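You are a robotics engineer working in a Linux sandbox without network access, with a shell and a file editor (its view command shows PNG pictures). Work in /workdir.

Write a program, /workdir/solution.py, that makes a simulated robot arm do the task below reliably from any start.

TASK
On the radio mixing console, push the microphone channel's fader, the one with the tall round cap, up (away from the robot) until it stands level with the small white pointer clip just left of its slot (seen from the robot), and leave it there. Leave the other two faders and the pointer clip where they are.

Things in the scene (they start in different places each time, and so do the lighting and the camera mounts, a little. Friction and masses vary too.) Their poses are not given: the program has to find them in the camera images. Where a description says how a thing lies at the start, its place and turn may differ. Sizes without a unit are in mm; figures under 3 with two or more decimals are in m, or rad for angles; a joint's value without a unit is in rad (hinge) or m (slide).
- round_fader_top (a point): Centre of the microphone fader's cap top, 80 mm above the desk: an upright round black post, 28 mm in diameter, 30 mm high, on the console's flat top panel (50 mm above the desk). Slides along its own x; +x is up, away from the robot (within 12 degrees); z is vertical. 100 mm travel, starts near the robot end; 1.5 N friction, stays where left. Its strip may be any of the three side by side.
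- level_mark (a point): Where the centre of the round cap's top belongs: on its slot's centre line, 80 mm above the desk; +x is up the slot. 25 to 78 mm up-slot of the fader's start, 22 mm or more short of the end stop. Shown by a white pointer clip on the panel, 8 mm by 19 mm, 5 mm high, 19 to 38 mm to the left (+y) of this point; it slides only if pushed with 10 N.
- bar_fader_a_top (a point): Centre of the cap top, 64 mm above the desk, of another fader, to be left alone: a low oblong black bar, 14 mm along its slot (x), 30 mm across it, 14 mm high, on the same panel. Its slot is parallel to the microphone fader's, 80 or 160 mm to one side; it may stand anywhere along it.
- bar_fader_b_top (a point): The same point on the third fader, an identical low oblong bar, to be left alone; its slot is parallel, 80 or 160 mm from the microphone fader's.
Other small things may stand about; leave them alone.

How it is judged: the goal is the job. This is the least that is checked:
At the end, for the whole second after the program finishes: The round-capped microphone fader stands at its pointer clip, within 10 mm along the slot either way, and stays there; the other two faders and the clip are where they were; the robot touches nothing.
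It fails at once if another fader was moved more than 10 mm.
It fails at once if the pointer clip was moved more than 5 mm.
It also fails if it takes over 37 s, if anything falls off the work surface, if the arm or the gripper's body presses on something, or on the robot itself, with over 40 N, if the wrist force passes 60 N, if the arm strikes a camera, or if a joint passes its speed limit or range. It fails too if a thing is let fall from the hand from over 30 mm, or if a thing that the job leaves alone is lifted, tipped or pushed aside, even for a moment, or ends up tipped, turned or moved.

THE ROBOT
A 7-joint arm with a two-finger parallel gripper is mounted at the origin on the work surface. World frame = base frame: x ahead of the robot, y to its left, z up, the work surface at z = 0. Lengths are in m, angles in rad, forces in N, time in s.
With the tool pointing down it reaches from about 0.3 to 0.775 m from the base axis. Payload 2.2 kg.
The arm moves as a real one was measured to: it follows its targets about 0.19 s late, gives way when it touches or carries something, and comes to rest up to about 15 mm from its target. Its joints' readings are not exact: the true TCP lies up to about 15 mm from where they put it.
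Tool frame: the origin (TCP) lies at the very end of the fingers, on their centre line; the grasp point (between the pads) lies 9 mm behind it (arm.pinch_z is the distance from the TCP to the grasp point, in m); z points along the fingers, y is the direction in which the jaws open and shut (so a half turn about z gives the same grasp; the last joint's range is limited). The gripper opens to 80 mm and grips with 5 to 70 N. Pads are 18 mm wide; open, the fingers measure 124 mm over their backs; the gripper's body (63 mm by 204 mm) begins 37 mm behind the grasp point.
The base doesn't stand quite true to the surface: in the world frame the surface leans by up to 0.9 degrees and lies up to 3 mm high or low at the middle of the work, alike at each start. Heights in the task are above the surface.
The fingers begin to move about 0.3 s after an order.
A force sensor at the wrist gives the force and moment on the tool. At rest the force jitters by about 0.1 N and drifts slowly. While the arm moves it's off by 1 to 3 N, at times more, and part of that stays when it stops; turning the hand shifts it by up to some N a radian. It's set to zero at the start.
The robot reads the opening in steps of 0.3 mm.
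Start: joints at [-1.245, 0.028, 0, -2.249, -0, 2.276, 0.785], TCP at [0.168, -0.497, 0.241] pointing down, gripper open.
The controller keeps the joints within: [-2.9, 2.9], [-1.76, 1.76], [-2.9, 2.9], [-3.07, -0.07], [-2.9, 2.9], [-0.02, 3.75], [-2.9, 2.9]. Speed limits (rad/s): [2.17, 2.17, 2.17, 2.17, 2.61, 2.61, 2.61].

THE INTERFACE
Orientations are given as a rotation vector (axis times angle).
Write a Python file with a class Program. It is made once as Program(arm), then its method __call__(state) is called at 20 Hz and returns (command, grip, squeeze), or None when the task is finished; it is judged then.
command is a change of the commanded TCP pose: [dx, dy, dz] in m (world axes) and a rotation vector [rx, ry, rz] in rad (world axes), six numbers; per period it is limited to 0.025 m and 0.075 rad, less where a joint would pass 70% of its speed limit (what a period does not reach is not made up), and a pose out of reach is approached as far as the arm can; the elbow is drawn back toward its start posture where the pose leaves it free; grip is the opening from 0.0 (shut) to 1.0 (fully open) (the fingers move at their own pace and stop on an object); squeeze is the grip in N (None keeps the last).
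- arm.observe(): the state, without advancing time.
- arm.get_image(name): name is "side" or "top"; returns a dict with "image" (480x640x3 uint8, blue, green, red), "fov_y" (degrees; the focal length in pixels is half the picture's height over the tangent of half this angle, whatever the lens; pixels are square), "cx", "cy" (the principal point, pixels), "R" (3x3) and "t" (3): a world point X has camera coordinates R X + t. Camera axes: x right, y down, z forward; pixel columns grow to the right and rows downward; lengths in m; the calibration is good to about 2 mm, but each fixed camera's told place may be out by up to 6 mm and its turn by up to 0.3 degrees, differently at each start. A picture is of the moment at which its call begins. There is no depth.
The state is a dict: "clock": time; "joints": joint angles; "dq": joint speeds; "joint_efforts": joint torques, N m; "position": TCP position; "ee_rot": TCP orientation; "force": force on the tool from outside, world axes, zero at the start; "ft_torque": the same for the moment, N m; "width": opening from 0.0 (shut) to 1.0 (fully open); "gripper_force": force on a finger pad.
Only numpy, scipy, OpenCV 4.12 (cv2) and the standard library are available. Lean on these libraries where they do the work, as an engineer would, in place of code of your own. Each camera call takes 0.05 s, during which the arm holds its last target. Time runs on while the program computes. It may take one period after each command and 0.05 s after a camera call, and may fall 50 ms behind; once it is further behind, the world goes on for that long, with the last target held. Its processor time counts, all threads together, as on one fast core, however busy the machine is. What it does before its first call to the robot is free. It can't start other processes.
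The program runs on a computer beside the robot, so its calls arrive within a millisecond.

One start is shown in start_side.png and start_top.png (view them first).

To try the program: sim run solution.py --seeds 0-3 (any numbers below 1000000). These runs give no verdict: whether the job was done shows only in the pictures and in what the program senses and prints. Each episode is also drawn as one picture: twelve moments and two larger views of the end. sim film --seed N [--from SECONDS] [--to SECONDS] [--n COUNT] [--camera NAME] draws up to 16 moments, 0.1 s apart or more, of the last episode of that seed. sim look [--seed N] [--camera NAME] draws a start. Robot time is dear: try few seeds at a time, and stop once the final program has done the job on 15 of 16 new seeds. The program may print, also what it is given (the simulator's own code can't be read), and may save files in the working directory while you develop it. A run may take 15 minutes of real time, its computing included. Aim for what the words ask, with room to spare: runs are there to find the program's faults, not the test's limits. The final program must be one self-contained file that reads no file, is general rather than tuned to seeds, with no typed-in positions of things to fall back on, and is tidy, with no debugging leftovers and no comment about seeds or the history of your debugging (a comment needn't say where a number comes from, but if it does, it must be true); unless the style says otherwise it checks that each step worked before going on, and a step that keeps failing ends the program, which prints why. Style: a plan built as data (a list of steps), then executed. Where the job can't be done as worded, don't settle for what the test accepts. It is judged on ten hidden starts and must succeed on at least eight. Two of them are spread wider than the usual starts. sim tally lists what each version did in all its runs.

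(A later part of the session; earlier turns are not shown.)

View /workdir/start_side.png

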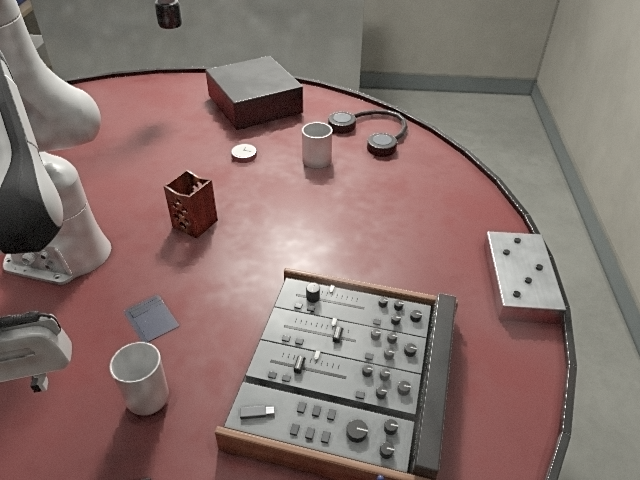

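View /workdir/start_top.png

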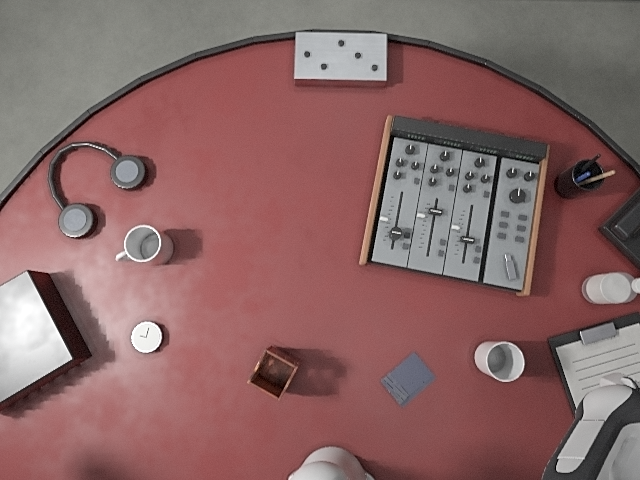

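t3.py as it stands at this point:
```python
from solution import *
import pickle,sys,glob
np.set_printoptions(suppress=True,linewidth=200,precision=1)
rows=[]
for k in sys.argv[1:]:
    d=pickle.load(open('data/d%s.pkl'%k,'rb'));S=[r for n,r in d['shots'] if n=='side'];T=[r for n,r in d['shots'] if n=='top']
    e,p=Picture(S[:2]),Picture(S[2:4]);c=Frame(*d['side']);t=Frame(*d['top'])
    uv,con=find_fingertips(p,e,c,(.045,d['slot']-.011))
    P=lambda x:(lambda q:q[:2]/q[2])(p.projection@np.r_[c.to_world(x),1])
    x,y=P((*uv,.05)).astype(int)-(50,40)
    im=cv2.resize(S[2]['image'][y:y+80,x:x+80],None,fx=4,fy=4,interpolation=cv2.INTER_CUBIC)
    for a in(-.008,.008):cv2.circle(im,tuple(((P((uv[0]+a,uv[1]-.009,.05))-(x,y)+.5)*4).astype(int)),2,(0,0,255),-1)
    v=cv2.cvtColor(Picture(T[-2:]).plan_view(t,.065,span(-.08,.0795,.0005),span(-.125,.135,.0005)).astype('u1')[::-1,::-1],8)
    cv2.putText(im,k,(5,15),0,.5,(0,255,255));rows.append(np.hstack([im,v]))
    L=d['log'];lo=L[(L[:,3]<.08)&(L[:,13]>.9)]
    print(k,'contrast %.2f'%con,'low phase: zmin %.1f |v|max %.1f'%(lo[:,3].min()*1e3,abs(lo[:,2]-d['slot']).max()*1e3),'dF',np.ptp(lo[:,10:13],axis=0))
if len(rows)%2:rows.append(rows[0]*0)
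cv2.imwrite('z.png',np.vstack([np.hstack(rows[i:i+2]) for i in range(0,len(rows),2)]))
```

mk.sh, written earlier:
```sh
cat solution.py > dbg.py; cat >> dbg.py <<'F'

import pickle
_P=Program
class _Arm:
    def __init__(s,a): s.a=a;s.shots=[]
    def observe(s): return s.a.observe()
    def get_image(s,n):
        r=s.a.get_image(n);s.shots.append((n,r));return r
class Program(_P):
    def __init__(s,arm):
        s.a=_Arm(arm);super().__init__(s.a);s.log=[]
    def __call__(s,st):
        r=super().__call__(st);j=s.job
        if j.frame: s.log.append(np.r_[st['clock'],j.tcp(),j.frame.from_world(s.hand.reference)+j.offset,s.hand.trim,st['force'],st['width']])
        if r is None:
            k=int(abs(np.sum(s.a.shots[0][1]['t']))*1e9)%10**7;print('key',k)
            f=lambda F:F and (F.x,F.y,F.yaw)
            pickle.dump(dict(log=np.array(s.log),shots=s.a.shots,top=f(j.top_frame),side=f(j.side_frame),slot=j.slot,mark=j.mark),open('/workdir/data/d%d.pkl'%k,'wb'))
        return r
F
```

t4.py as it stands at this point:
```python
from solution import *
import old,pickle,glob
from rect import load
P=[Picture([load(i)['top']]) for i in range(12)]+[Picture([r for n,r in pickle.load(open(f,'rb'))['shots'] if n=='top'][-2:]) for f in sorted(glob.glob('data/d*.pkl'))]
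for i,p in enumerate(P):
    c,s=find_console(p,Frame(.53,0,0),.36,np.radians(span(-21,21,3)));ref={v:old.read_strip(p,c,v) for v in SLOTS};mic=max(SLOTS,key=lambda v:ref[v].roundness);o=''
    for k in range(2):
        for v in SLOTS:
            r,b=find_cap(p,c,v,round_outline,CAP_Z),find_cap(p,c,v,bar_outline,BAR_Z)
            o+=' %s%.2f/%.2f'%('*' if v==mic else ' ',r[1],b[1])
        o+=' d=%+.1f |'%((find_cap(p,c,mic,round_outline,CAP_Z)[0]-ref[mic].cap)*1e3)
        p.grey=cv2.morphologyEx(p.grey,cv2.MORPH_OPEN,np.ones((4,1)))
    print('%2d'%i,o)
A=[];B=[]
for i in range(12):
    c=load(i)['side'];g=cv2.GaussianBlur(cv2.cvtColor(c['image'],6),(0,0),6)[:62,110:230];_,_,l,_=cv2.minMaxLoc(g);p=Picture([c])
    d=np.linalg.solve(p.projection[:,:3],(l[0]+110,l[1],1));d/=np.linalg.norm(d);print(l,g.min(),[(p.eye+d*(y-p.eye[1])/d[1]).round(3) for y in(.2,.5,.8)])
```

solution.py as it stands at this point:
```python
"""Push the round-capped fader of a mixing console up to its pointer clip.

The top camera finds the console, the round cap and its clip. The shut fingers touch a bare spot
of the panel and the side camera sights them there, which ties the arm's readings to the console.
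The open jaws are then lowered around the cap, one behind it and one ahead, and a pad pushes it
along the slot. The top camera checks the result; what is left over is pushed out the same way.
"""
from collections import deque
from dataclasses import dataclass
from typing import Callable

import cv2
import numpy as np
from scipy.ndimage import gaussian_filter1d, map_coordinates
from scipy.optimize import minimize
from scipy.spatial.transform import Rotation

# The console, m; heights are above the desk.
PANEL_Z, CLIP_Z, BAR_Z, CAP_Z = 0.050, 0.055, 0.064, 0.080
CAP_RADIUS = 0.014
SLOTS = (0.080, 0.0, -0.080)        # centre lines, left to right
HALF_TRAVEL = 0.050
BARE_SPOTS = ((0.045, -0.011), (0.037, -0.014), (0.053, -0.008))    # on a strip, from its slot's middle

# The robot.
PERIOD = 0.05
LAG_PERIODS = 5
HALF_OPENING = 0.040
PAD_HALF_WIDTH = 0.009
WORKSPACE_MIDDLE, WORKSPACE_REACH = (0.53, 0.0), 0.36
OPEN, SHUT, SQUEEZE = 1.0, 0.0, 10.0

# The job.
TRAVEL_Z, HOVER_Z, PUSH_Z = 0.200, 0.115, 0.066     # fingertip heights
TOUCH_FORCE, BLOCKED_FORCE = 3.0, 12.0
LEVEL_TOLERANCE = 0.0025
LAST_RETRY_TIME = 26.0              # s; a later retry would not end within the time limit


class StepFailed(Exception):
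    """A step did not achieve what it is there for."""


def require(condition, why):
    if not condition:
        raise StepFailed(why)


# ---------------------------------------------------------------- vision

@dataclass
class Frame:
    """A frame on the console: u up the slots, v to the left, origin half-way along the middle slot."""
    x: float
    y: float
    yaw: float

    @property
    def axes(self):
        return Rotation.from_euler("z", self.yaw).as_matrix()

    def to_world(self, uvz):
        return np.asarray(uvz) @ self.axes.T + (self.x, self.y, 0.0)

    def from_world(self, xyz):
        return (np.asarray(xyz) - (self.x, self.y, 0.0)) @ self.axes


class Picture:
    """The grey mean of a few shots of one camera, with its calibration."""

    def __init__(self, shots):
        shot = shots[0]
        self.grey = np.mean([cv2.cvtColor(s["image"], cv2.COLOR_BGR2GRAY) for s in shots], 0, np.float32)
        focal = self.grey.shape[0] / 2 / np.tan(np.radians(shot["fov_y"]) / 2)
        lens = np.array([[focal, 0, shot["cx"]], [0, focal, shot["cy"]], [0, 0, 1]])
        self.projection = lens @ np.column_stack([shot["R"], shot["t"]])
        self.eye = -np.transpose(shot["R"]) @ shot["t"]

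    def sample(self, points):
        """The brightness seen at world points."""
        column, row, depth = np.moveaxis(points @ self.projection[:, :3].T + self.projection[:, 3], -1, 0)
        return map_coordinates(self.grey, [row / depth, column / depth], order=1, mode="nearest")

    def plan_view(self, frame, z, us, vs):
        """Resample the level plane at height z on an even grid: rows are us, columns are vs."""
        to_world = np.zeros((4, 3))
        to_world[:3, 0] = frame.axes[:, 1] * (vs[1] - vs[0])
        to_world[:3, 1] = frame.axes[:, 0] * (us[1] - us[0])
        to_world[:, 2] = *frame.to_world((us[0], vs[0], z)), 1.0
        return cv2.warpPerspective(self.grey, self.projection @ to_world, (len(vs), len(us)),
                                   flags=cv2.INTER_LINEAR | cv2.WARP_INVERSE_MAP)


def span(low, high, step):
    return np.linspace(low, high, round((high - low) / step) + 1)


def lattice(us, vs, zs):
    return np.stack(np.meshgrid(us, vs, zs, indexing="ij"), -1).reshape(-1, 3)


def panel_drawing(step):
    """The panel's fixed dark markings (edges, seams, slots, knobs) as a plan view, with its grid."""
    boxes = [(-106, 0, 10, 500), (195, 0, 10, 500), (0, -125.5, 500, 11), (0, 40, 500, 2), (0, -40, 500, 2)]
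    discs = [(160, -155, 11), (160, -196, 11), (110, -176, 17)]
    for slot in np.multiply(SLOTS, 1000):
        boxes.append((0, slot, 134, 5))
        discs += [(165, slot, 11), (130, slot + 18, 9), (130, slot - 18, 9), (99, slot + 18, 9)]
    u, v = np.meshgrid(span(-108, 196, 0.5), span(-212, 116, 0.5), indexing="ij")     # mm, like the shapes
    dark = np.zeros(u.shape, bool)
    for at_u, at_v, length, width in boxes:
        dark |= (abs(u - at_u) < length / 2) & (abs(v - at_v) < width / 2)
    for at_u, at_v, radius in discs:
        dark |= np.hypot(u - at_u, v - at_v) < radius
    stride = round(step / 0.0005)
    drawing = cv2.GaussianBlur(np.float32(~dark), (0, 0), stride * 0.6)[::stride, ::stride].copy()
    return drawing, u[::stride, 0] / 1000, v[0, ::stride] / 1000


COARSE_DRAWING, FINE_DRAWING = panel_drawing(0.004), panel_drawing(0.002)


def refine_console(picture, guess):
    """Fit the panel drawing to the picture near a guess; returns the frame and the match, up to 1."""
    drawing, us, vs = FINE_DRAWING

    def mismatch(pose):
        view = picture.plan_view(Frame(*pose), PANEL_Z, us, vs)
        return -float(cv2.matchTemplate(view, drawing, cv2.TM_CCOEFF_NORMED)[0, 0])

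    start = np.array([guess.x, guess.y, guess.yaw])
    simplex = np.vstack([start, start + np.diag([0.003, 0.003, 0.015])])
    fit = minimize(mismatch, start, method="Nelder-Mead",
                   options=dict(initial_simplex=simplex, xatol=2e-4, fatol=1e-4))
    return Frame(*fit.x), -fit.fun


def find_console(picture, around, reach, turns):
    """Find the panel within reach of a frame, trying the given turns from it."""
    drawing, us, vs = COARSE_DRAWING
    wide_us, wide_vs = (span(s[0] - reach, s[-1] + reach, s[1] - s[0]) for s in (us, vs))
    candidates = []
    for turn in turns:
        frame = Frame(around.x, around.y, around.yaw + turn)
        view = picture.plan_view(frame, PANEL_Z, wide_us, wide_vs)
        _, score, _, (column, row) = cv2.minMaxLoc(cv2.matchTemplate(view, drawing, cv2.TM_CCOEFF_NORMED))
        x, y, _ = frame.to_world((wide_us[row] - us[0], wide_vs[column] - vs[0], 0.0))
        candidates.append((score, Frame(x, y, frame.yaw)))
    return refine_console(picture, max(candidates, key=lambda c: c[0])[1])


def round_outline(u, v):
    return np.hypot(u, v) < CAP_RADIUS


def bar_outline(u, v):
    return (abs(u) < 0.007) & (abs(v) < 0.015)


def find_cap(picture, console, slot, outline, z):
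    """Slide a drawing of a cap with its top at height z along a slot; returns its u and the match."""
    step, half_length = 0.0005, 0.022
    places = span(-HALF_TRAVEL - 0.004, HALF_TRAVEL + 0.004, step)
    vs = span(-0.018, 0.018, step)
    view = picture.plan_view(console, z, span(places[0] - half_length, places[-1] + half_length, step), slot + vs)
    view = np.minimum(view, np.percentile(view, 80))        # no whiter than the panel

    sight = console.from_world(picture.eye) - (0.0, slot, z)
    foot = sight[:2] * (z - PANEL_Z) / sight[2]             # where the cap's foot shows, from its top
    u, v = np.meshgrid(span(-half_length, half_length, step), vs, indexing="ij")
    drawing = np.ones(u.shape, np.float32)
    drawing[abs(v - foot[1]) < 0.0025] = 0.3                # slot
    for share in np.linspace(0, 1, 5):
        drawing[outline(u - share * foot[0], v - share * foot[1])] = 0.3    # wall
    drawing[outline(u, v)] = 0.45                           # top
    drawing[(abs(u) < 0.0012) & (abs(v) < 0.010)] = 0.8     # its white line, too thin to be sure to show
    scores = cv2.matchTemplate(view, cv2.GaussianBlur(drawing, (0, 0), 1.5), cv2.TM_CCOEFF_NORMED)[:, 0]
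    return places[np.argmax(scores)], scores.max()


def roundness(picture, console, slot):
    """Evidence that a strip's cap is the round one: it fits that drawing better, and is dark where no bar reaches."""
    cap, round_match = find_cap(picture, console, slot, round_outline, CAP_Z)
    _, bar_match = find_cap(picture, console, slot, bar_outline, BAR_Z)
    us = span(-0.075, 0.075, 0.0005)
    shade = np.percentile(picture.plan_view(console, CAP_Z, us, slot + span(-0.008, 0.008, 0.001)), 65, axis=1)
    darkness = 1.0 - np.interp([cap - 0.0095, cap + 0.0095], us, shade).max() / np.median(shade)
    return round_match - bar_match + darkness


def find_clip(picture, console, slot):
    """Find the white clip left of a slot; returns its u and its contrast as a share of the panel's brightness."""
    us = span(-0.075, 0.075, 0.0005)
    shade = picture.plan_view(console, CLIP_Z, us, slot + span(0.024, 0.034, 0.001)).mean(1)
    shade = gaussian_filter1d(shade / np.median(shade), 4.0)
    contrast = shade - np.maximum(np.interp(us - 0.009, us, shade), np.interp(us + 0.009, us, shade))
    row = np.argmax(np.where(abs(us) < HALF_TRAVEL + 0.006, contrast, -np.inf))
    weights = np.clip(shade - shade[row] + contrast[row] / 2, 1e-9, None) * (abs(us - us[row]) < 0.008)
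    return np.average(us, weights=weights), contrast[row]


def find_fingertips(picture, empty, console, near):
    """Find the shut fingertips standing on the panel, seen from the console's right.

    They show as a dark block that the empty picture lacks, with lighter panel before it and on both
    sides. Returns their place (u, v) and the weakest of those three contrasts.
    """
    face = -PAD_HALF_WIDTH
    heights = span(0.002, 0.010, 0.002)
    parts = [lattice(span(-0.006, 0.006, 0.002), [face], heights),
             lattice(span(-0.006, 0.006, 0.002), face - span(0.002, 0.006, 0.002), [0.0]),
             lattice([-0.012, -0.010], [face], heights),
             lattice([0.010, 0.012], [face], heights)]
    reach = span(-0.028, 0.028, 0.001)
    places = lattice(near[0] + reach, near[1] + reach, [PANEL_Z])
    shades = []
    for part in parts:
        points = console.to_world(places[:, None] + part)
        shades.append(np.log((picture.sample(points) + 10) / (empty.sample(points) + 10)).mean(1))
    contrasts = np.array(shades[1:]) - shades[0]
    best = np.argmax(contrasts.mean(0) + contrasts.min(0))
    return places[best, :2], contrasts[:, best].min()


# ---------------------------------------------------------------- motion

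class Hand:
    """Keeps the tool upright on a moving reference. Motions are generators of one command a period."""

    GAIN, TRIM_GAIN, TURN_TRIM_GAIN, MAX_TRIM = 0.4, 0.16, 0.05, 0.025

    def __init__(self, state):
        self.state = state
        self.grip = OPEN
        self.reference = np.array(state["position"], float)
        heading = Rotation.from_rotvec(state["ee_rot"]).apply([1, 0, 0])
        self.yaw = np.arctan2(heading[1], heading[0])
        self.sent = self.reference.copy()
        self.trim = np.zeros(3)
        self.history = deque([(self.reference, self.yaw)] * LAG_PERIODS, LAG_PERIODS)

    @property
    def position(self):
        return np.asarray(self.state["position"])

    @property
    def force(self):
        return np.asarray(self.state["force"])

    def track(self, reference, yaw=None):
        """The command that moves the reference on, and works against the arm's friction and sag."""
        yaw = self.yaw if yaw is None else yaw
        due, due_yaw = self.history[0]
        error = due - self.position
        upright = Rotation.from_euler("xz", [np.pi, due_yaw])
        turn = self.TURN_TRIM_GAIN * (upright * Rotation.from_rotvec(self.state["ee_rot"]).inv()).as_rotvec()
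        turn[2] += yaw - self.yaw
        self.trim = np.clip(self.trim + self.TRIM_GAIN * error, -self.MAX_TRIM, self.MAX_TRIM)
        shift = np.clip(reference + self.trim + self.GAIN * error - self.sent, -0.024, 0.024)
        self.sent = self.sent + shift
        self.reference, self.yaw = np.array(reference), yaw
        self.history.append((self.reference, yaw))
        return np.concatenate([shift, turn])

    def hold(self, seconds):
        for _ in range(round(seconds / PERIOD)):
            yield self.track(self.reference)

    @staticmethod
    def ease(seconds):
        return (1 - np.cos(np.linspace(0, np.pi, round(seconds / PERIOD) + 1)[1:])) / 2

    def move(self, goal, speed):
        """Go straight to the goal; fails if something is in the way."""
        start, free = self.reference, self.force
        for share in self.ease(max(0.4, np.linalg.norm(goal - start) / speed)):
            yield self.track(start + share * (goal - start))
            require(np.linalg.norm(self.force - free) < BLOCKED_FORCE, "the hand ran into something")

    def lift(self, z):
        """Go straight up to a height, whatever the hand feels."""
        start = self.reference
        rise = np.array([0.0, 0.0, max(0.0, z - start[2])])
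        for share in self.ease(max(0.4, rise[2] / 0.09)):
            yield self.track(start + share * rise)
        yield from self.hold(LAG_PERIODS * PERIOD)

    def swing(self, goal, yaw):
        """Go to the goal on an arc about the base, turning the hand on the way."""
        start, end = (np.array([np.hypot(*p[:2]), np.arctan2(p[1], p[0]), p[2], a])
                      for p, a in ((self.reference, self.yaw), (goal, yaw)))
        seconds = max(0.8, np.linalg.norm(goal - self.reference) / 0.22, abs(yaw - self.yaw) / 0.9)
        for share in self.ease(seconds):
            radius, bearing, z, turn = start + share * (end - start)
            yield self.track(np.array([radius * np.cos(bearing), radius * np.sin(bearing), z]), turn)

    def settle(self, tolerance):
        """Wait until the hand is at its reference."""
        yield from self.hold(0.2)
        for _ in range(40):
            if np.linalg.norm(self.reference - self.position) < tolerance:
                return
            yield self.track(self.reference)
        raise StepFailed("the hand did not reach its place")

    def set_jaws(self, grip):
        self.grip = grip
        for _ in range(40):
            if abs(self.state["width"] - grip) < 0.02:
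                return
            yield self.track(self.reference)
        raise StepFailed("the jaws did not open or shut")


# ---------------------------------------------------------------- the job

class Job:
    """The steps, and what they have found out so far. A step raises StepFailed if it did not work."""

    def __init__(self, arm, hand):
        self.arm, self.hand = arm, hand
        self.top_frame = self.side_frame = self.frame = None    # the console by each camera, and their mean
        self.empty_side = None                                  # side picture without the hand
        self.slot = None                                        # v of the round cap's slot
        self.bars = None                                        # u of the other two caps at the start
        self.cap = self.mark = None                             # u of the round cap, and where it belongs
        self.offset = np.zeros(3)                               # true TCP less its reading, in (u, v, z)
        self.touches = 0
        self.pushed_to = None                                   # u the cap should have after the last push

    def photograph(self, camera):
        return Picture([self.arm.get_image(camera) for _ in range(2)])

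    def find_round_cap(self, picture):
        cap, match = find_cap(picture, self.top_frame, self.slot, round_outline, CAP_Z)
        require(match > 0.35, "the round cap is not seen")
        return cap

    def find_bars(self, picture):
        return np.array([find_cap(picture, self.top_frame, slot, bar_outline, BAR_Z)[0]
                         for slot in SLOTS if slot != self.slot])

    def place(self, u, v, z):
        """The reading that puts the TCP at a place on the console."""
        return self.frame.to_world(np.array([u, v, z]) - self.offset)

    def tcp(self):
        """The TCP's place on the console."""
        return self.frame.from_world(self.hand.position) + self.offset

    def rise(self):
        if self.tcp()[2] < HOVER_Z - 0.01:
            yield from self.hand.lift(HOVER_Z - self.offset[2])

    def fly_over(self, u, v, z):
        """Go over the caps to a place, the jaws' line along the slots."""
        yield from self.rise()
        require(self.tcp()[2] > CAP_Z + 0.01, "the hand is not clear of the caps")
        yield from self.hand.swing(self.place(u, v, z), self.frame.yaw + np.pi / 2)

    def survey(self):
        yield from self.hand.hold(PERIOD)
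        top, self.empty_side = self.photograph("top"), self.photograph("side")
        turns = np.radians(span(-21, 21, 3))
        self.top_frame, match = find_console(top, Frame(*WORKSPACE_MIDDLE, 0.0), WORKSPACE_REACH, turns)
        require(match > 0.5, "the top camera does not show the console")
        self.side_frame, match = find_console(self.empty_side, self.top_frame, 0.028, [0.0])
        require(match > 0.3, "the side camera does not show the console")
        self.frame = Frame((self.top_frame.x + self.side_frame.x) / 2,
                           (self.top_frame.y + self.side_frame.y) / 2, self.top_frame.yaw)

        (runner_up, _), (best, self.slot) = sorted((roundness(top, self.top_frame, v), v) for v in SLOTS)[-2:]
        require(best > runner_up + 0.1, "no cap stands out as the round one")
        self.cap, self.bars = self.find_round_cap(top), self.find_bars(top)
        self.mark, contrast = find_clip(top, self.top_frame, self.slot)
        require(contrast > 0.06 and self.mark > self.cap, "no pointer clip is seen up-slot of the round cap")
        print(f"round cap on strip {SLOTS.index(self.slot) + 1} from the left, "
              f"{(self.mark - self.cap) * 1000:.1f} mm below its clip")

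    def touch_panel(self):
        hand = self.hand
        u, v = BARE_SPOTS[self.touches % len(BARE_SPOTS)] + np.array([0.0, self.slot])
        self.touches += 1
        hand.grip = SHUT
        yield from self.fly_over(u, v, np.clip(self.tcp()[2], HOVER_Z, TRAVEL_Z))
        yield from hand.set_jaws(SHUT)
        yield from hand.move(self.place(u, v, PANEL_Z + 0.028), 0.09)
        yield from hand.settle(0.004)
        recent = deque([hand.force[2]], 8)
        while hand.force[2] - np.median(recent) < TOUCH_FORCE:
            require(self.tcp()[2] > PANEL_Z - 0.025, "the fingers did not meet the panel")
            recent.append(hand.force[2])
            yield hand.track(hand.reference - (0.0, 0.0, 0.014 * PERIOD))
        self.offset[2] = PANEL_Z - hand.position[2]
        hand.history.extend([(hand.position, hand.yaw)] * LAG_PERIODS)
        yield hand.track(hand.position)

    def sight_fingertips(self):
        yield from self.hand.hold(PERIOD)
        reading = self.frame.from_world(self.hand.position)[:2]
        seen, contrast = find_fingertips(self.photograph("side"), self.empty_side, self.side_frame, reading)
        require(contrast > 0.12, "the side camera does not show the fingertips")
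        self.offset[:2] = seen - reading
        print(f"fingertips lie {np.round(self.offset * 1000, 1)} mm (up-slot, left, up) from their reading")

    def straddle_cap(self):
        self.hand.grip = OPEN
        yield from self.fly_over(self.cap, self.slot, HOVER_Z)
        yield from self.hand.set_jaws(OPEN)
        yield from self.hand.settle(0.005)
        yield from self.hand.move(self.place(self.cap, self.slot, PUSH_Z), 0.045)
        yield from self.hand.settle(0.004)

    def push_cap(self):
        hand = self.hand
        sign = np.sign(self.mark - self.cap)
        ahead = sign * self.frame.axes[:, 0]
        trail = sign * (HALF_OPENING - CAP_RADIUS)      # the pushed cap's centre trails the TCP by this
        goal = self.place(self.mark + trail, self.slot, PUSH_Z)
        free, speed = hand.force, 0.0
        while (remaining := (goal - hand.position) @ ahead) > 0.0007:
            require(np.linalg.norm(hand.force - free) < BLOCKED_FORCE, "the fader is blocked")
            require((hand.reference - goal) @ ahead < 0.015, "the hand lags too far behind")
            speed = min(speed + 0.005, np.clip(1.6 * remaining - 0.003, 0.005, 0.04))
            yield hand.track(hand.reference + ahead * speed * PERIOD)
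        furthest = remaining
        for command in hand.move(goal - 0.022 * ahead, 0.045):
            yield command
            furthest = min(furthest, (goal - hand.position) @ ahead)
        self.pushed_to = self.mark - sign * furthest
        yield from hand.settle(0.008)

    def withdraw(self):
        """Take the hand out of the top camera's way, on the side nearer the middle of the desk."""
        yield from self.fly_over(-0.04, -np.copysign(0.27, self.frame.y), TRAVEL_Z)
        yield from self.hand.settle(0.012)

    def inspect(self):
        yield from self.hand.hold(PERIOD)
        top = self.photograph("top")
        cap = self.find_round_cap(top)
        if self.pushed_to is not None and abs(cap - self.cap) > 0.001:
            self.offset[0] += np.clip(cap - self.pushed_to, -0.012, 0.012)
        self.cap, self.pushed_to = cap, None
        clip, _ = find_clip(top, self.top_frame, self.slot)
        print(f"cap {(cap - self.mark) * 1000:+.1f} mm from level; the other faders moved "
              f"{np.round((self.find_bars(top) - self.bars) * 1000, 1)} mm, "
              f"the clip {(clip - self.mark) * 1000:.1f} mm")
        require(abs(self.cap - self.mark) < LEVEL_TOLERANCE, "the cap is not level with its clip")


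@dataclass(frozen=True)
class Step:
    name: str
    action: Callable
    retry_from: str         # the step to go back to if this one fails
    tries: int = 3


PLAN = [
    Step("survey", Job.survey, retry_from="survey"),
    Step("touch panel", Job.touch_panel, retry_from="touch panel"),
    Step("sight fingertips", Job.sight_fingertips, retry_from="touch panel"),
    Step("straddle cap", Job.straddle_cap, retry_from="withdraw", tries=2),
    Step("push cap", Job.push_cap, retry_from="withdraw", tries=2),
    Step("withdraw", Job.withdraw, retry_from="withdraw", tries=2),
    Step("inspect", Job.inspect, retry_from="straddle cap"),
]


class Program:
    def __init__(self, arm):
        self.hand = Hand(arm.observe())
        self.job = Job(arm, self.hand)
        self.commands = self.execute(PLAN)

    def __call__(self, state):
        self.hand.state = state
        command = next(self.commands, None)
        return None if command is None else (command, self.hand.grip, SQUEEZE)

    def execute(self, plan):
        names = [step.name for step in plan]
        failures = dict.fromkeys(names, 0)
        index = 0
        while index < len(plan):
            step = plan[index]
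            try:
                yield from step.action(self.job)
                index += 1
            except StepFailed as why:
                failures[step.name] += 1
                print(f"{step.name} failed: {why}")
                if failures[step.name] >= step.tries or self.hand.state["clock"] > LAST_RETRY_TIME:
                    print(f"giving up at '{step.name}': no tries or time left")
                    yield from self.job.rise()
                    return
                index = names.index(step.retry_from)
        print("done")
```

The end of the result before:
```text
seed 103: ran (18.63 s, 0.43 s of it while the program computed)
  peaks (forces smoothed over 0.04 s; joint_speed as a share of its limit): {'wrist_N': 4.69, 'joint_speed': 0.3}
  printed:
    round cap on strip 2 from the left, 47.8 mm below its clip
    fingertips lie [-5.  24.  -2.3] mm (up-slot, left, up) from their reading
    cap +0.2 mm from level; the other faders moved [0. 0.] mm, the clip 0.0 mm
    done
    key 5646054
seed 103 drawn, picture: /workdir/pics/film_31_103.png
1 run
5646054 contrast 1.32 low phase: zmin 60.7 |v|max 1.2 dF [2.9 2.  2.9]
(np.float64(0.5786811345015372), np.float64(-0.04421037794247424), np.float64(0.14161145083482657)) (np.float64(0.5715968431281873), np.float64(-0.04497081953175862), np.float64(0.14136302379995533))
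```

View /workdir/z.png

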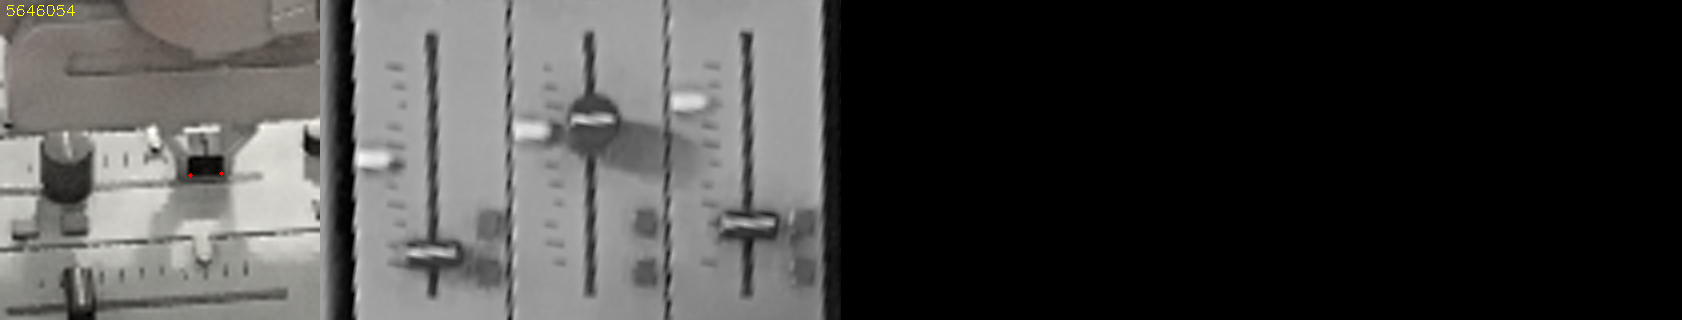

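```bash
cd /workdir; sed -i 's/reach = span(-0.028, 0.028, 0.001)/reach = span(-0.036, 0.036, 0.001)/; s/^BARE_SPOTS = .*/BARE_SPOTS = ((0.053, -0.015), (0.045, -0.019), (0.058, -0.011))    # on a strip, from its slot'"'"'s middle/; s/find_console(self.empty_side, self.top_frame, 0.028/find_console(self.empty_side, self.top_frame, 0.032/' solution.py; grep -n "BARE_SPOTS =" solution.py
python3 - <<'E'
from solution import *
import pickle
o=[]
for k,f in((4345604,'20_1'),(391503,'20_3'),(1193059,'20_6'),(5646054,'31_103')):
    d=pickle.load(open('data/d%d.pkl'%k,'rb'));s=dict([r for n,r in d['shots'] if n=='side'][0])
    s['image']=cv2.resize(cv2.imread('pics/film_%s.png'%f)[675:,600:],(640,480),interpolation=cv2.INTER_CUBIC);p=Picture([s]);c=Frame(*d['side'])
    us=d['mark']+span(-.03,.03,.0002)
    im=np.hstack([p.plan_view(c,CAP_Z,us,d['slot']+span(-.018,.018,.0002)),p.plan_view(c,CLIP_Z,us,d['slot']+span(.018,.045,.0002))])
    im=cv2.cvtColor(im.astype('u1')[::-1,::-1].copy(),8)
    for r in(80,150,220):im[r,::4]=(0,0,255)
    o.append(im)
cv2.imwrite('z.png',np.hstack(o))
E
sim run solution.py --seeds 200-207 | grep -v drawn
```

View /workdir/z.png

```text
23:BARE_SPOTS = ((0.053, -0.015), (0.045, -0.019), (0.058, -0.011))    # on a strip, from its slot's middle
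seed 200: ran (18.98 s, 1.08 s of it while the program computed)
  peaks (forces smoothed over 0.04 s; joint_speed as a share of its limit): {'wrist_N': 5.58, 'joint_speed': 0.28}
  printed:
    round cap on strip 3 from the left, 60.4 mm below its clip
    fingertips lie [-7.  10.  -2.4] mm (up-slot, left, up) from their reading
    cap +0.6 mm from level; the other faders moved [0. 0.] mm, the clip -0.1 mm
    done
seed 201: ran (19.24 s, 0.64 s of it while the program computed)
  peaks (forces smoothed over 0.04 s; joint_speed as a share of its limit): {'wrist_N': 7.03, 'joint_speed': 0.3}
  printed:
    round cap on strip 3 from the left, 53.3 mm below its clip
    fingertips lie [-2.  14.  -2.3] mm (up-slot, left, up) from their reading
    cap +0.7 mm from level; the other faders moved [0. 0.] mm, the clip -0.0 mm
    done
seed 202: ran (18.92 s, 0.72 s of it while the program computed)
  peaks (forces smoothed over 0.04 s; joint_speed as a share of its limit): {'wrist_N': 6.97, 'joint_speed': 0.28}
  printed:
    round cap on strip 2 from the left, 48.0 mm below its clip
    fingertips lie [-1. 12. -2.] mm (up-slot, left, up) from their reading
    cap +0.5 mm from level; the other faders moved [0. 0.] mm, the clip 0.0 mm
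    done
seed 203: ran (18.52 s, 0.42 s of it while the program computed)
  peaks (forces smoothed over 0.04 s; joint_speed as a share of its limit): {'wrist_N': 5.18, 'joint_speed': 0.28}
  printed:
    round cap on strip 2 from the left, 52.7 mm below its clip
    fingertips lie [-6.  17.  -2.3] mm (up-slot, left, up) from their reading
    cap +0.8 mm from level; the other faders moved [0. 0.] mm, the clip 0.1 mm
    done
seed 204: ran (19.5 s, 0.4 s of it while the program computed)
  peaks (forces smoothed over 0.04 s; joint_speed as a share of its limit): {'wrist_N': 5.83, 'joint_speed': 0.3}
  printed:
    round cap on strip 1 from the left, 37.7 mm below its clip
    fingertips lie [-4.   6.  -1.9] mm (up-slot, left, up) from their reading
    cap +0.8 mm from level; the other faders moved [0.5 0. ] mm, the clip -0.0 mm
    done
seed 205: ran (20.27 s, 1.02 s of it while the program computed)
  peaks (forces smoothed over 0.04 s; joint_speed as a share of its limit): {'wrist_N': 5.87, 'joint_speed': 0.29}
  printed:
    round cap on strip 1 from the left, 59.6 mm below its clip
    fingertips lie [-7.  11.  -2.1] mm (up-slot, left, up) from their reading
    cap +0.4 mm from level; the other faders moved [0. 0.] mm, the clip 0.0 mm
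    done
seed 206: ran (26.96 s, 0.66 s of it while the program computed)
  peaks (forces smoothed over 0.04 s; joint_speed as a share of its limit): {'wrist_N': 8.04, 'joint_speed': 0.29}
  printed:
    round cap on strip 1 from the left, 71.3 mm below its clip
    fingertips lie [-7. 11. -2.] mm (up-slot, left, up) from their reading
    cap +3.2 mm from level; the other faders moved [-0.5 -0.5] mm, the clip -0.0 mm
    inspect failed: the cap is not level with its clip
    cap -0.8 mm from level; the other faders moved [-0.5 -0.5] mm, the clip -0.1 mm
    done
seed 207: ran (20.19 s, 0.89 s of it while the program computed)
  peaks (forces smoothed over 0.04 s; joint_speed as a share of its limit): {'wrist_N': 7.22, 'joint_speed': 0.36}
  printed:
    round cap on strip 3 from the left, 58.5 mm below its clip
    fingertips lie [-6.   9.  -2.9] mm (up-slot, left, up) from their reading
    cap +0.5 mm from level; the other faders moved [0. 0.] mm, the clip 0.0 mm
    done
8 run
```

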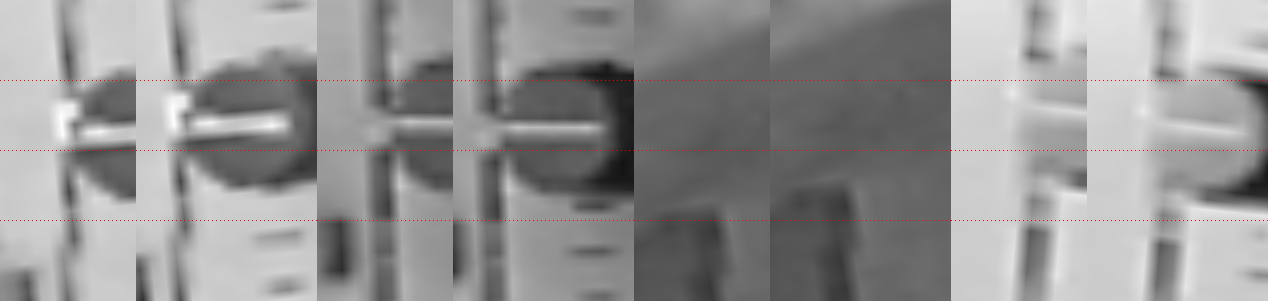

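```bash
cd /workdir; sim run solution.py --seeds 208-215 | tee o.txt | grep -v drawn; sim tally; python3 - <<'E'
import cv2,glob,numpy as np,os
im=[]
for s in range(200,216):
    f=max(glob.glob('pics/film_*_%d.png'%s),key=os.path.getmtime);x=cv2.resize(cv2.imread(f)[725:1025,130:480],None,fx=1.45,fy=1.45,interpolation=cv2.INTER_CUBIC)
    cv2.putText(x,str(s),(5,20),0,.7,(0,255,255),2);im.append(x)
cv2.imwrite('z.png',np.vstack([np.hstack(im[k:k+4]) for k in range(0,16,4)]))
E
```

View /workdir/z.png

```text
seed 208: ran (19.47 s, 0.78 s of it while the program computed)
  peaks (forces smoothed over 0.04 s; joint_speed as a share of its limit): {'wrist_N': 6.31, 'joint_speed': 0.34}
  printed:
    round cap on strip 3 from the left, 51.3 mm below its clip
    fingertips lie [ 2.  11.  -3.3] mm (up-slot, left, up) from their reading
    cap -0.8 mm from level; the other faders moved [0. 0.] mm, the clip 0.0 mm
    done
seed 209: ran (28.45 s, 0.65 s of it while the program computed)
  peaks (forces smoothed over 0.04 s; joint_speed as a share of its limit): {'wrist_N': 7.14, 'joint_speed': 0.29}
  printed:
    round cap on strip 1 from the left, 37.2 mm below its clip
    fingertips lie [-9.  27.  -1.2] mm (up-slot, left, up) from their reading
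    cap -37.2 mm from level; the other faders moved [ 0. -8.] mm, the clip 0.0 mm
    inspect failed: the cap is not level with its clip
    cap -37.2 mm from level; the other faders moved [ 0. -8.] mm, the clip 0.0 mm
    inspect failed: the cap is not level with its clip
    giving up at 'inspect': no tries or time left
seed 210: ran (18.2 s, 0.75 s of it while the program computed)
  peaks (forces smoothed over 0.04 s; joint_speed as a share of its limit): {'wrist_N': 7.17, 'joint_speed': 0.29}
  printed:
    round cap on strip 2 from the left, 27.2 mm below its clip
    fingertips lie [-4.  10.  -2.2] mm (up-slot, left, up) from their reading
    cap -0.7 mm from level; the other faders moved [0. 0.] mm, the clip 1.4 mm
    done
seed 211: ran (18.95 s, 0.6 s of it while the program computed)
  peaks (forces smoothed over 0.04 s; joint_speed as a share of its limit): {'wrist_N': 6.7, 'joint_speed': 0.3}
  printed:
    round cap on strip 3 from the left, 44.5 mm below its clip
    fingertips lie [-8.  12.  -2.5] mm (up-slot, left, up) from their reading
    cap +1.0 mm from level; the other faders moved [0. 0.] mm, the clip 0.1 mm
    done
seed 212: ran (20.12 s, 0.92 s of it while the program computed)
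  peaks (forces smoothed over 0.04 s; joint_speed as a share of its limit): {'wrist_N': 6.05, 'joint_speed': 0.34}
  printed:
    round cap on strip 1 from the left, 68.7 mm below its clip
    fingertips lie [-1.   4.  -2.5] mm (up-slot, left, up) from their reading
    cap -1.7 mm from level; the other faders moved [0. 0.] mm, the clip 0.2 mm
    done
seed 213: ran (20.28 s, 0.68 s of it while the program computed)
  peaks (forces smoothed over 0.04 s; joint_speed as a share of its limit): {'wrist_N': 5.94, 'joint_speed': 0.26}
  printed:
    round cap on strip 1 from the left, 57.5 mm below its clip
    fingertips lie [-13.   6.  -2.] mm (up-slot, left, up) from their reading
    cap -0.0 mm from level; the other faders moved [0. 0.] mm, the clip 0.1 mm
    done
seed 214: ran (27.6 s, 0.7 s of it while the program computed)
  peaks (forces smoothed over 0.04 s; joint_speed as a share of its limit): {'wrist_N': 7.92, 'joint_speed': 0.29}
  printed:
    round cap on strip 3 from the left, 53.4 mm below its clip
    fingertips lie [ 6.  36.  -1.7] mm (up-slot, left, up) from their reading
    cap -53.4 mm from level; the other faders moved [0. 0.] mm, the clip -0.0 mm
    inspect failed: the cap is not level with its clip
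    cap -53.4 mm from level; the other faders moved [0. 0.] mm, the clip -0.0 mm
    inspect failed: the cap is not level with its clip
    giving up at 'inspect': no tries or time left
seed 215: ran (18.74 s, 0.84 s of it while the program computed)
  peaks (forces smoothed over 0.04 s; joint_speed as a share of its limit): {'wrist_N': 6.92, 'joint_speed': 0.37}
  printed:
    round cap on strip 1 from the left, 49.9 mm below its clip
    fingertips lie [-3.  12.  -2.3] mm (up-slot, left, up) from their reading
    cap +1.1 mm from level; the other faders moved [0. 0.] mm, the clip 0.0 mm
    done
8 run
version 1, cap.py: 12 runs, on seeds 0-11; peak wrist force 0 N, highest fall 0 mm, largest shift of a thing to be left alone 0 mm
version 2, exp.py: 2 runs, on seeds 0-1; peak wrist force 7 N, highest fall 0 mm, largest shift of a thing to be left alone 0 mm
version 3, dbg.py: 2 runs, on seeds 10-11; peak wrist force 8 N, highest fall 0 mm, largest shift of a thing to be left alone 0 mm
version 4, dbg.py: 4 runs, on seeds 1,3-4,6; peak wrist force 7 N, highest fall 0 mm, largest shift of a thing to be left alone 0 mm
version 5, inj1.py: 1 runs, on seeds 7; peak wrist force 5 N, highest fall 0 mm, largest shift of a thing to be left alone 0 mm
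version 6, inj2.py: 1 runs, on seeds 9; peak wrist force 6 N, highest fall 0 mm, largest shift of a thing to be left alone 0 mm
version 7, solution.py: 8 runs, on seeds 100-107; peak wrist force 8 N, highest fall 0 mm, largest shift of a thing to be left alone 0 mm
version 8, dbg.py: 1 runs, on seeds 103; peak wrist force 5 N, highest fall 0 mm, largest shift of a thing to be left alone 0 mm
version 9, solution.py as it stands: 16 runs, on seeds 200-215; peak wrist force 8 N, highest fall 0 mm, largest shift of a thing to be left alone 0 mm
```

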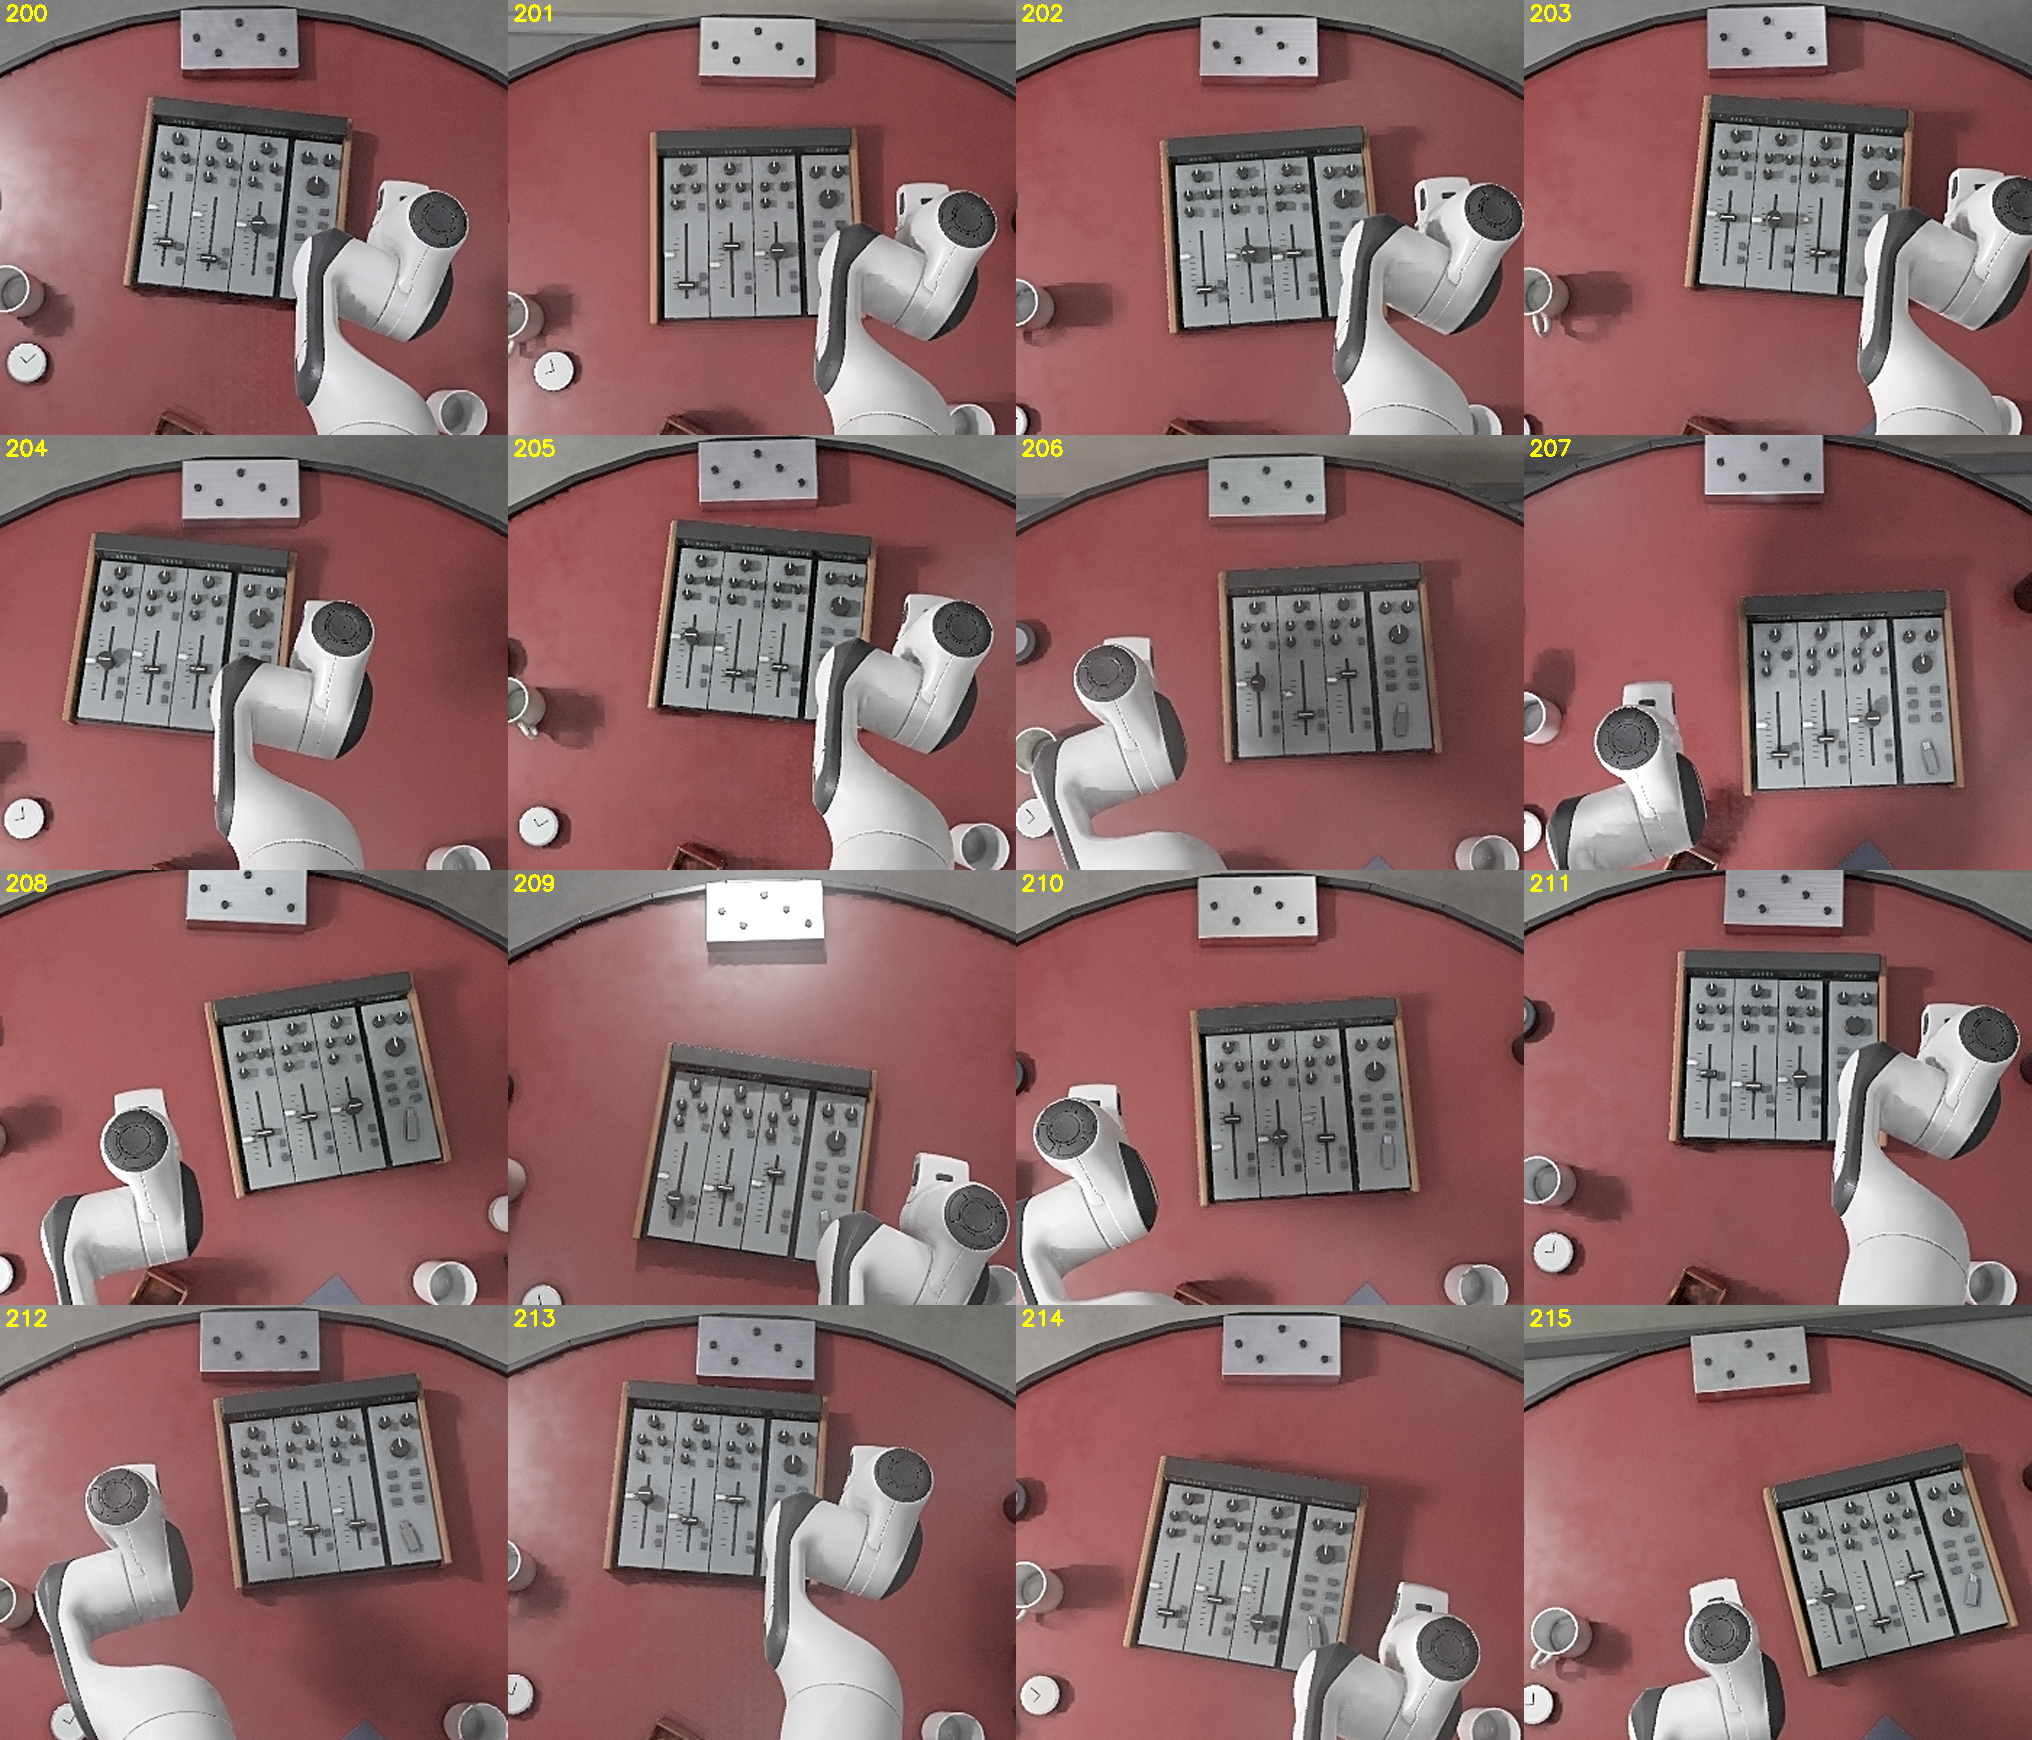

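```bash
cd /workdir; sh mk.sh; sed -i 's/^LAST_RETRY_TIME = 26.0/LAST_RETRY_TIME = 1.0/' dbg.py; sim run dbg.py --seeds 209,214 | tee o.txt; sed -i 's/(.045,d\[.slot.\]-.011)/(.053,d["slot"]-.015)/' t3.py; python3 t3.py $(awk '/key/{print $2}' o.txt); python3 -c "
import cv2;x=cv2.imread('z.png');cv2.imwrite('z.png',cv2.resize(x,None,fx=1.2,fy=1.2))"
```

View /workdir/z.png

```text
seed 209: ran (18.64 s, 0.34 s of it while the program computed)
  peaks (forces smoothed over 0.04 s; joint_speed as a share of its limit): {'wrist_N': 7.1, 'joint_speed': 0.26}
  printed:
    round cap on strip 1 from the left, 37.2 mm below its clip
    fingertips lie [-9.  27.  -1.2] mm (up-slot, left, up) from their reading
    cap -37.2 mm from level; the other faders moved [ 0. -8.] mm, the clip -0.0 mm
    inspect failed: the cap is not level with its clip
    giving up at 'inspect': no tries or time left
    key 8704527
seed 214: ran (18.66 s, 0.31 s of it while the program computed)
  peaks (forces smoothed over 0.04 s; joint_speed as a share of its limit): {'wrist_N': 7.93, 'joint_speed': 0.29}
  printed:
    round cap on strip 3 from the left, 53.4 mm below its clip
    fingertips lie [ 6.  36.  -1.7] mm (up-slot, left, up) from their reading
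    cap -53.4 mm from level; the other faders moved [0. 0.] mm, the clip -0.0 mm
    inspect failed: the cap is not level with its clip
    giving up at 'inspect': no tries or time left
    key 7874642
seed 209 drawn, picture: /workdir/pics/film_49_209.png
seed 214 drawn, picture: /workdir/pics/film_49_214.png
2 run
8704527 contrast 0.40 low phase: zmin 59.2 |v|max 2.1 dF [1.3 1.5 1.5]
7874642 contrast 0.30 low phase: zmin 59.1 |v|max 0.4 dF [1.1 1.2 1.3]
```

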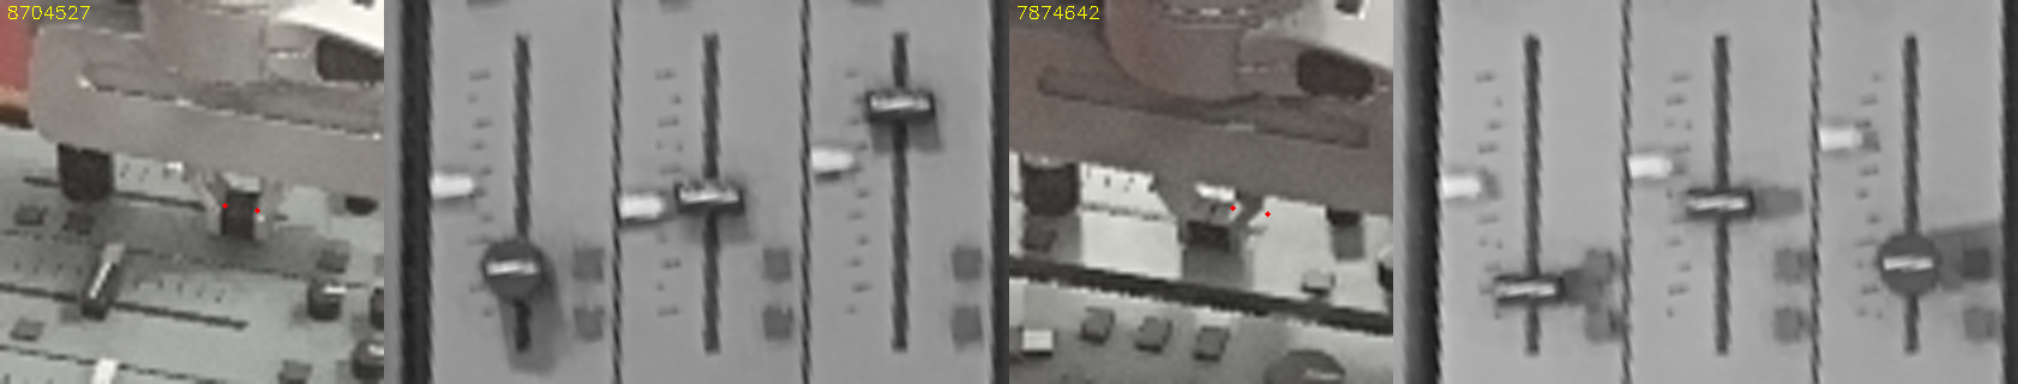

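```bash
cd /workdir; cat > t5.py <<'E'
from solution import *
import pickle,glob
def data():
  for f in sorted(glob.glob('data/d*.pkl')):
    d=pickle.load(open(f,'rb'));S=[r for n,r in d['shots'] if n=='side'];L=d['log']
    i=np.argmax(np.abs(np.diff(L[:,1:3],axis=0)).sum(1)*(L[1:,3]<.056)*(L[1:,13]<.05))
    yield f[6:-4],d,Picture(S[:2]),Picture(S[2:4]),Frame(*d['side']),L[i,1:3]
if __name__=='__main__':
  o=[];tr={}
  for k,d,e,p,c,rd in data():
    uv,_=find_fingertips(p,e,c,rd-(0,.014)*np.array(k in('8704527','7874642')))
    if k in('8704527','7874642'):
        uv={'8704527':rd+(-.008,.008),'7874642':rd+(-.010,.010)}[k]
    us,zs=span(-.06,.06,.0003),span(-.02,.075,.0003)
    P=lattice(uv[0]+us,[uv[1]-.009],.05+zs);im=p.sample(c.to_world(P)).reshape(len(us),-1).T[::-1]
    im=cv2.cvtColor(im.astype('u1').copy(),8);im[250,::6]=(0,0,255);im[::6,200]=(0,0,255);cv2.putText(im,k+str(((uv-rd)*1e3).round()),(5,15),0,.5,(0,255,255));o.append(im)
  while len(o)%4:o.append(o[0]*0)
  cv2.imwrite('z.png',np.vstack([np.hstack(o[k:k+4]) for k in range(0,len(o),4)]))
E
python3 t5.py
```

View /workdir/z.png

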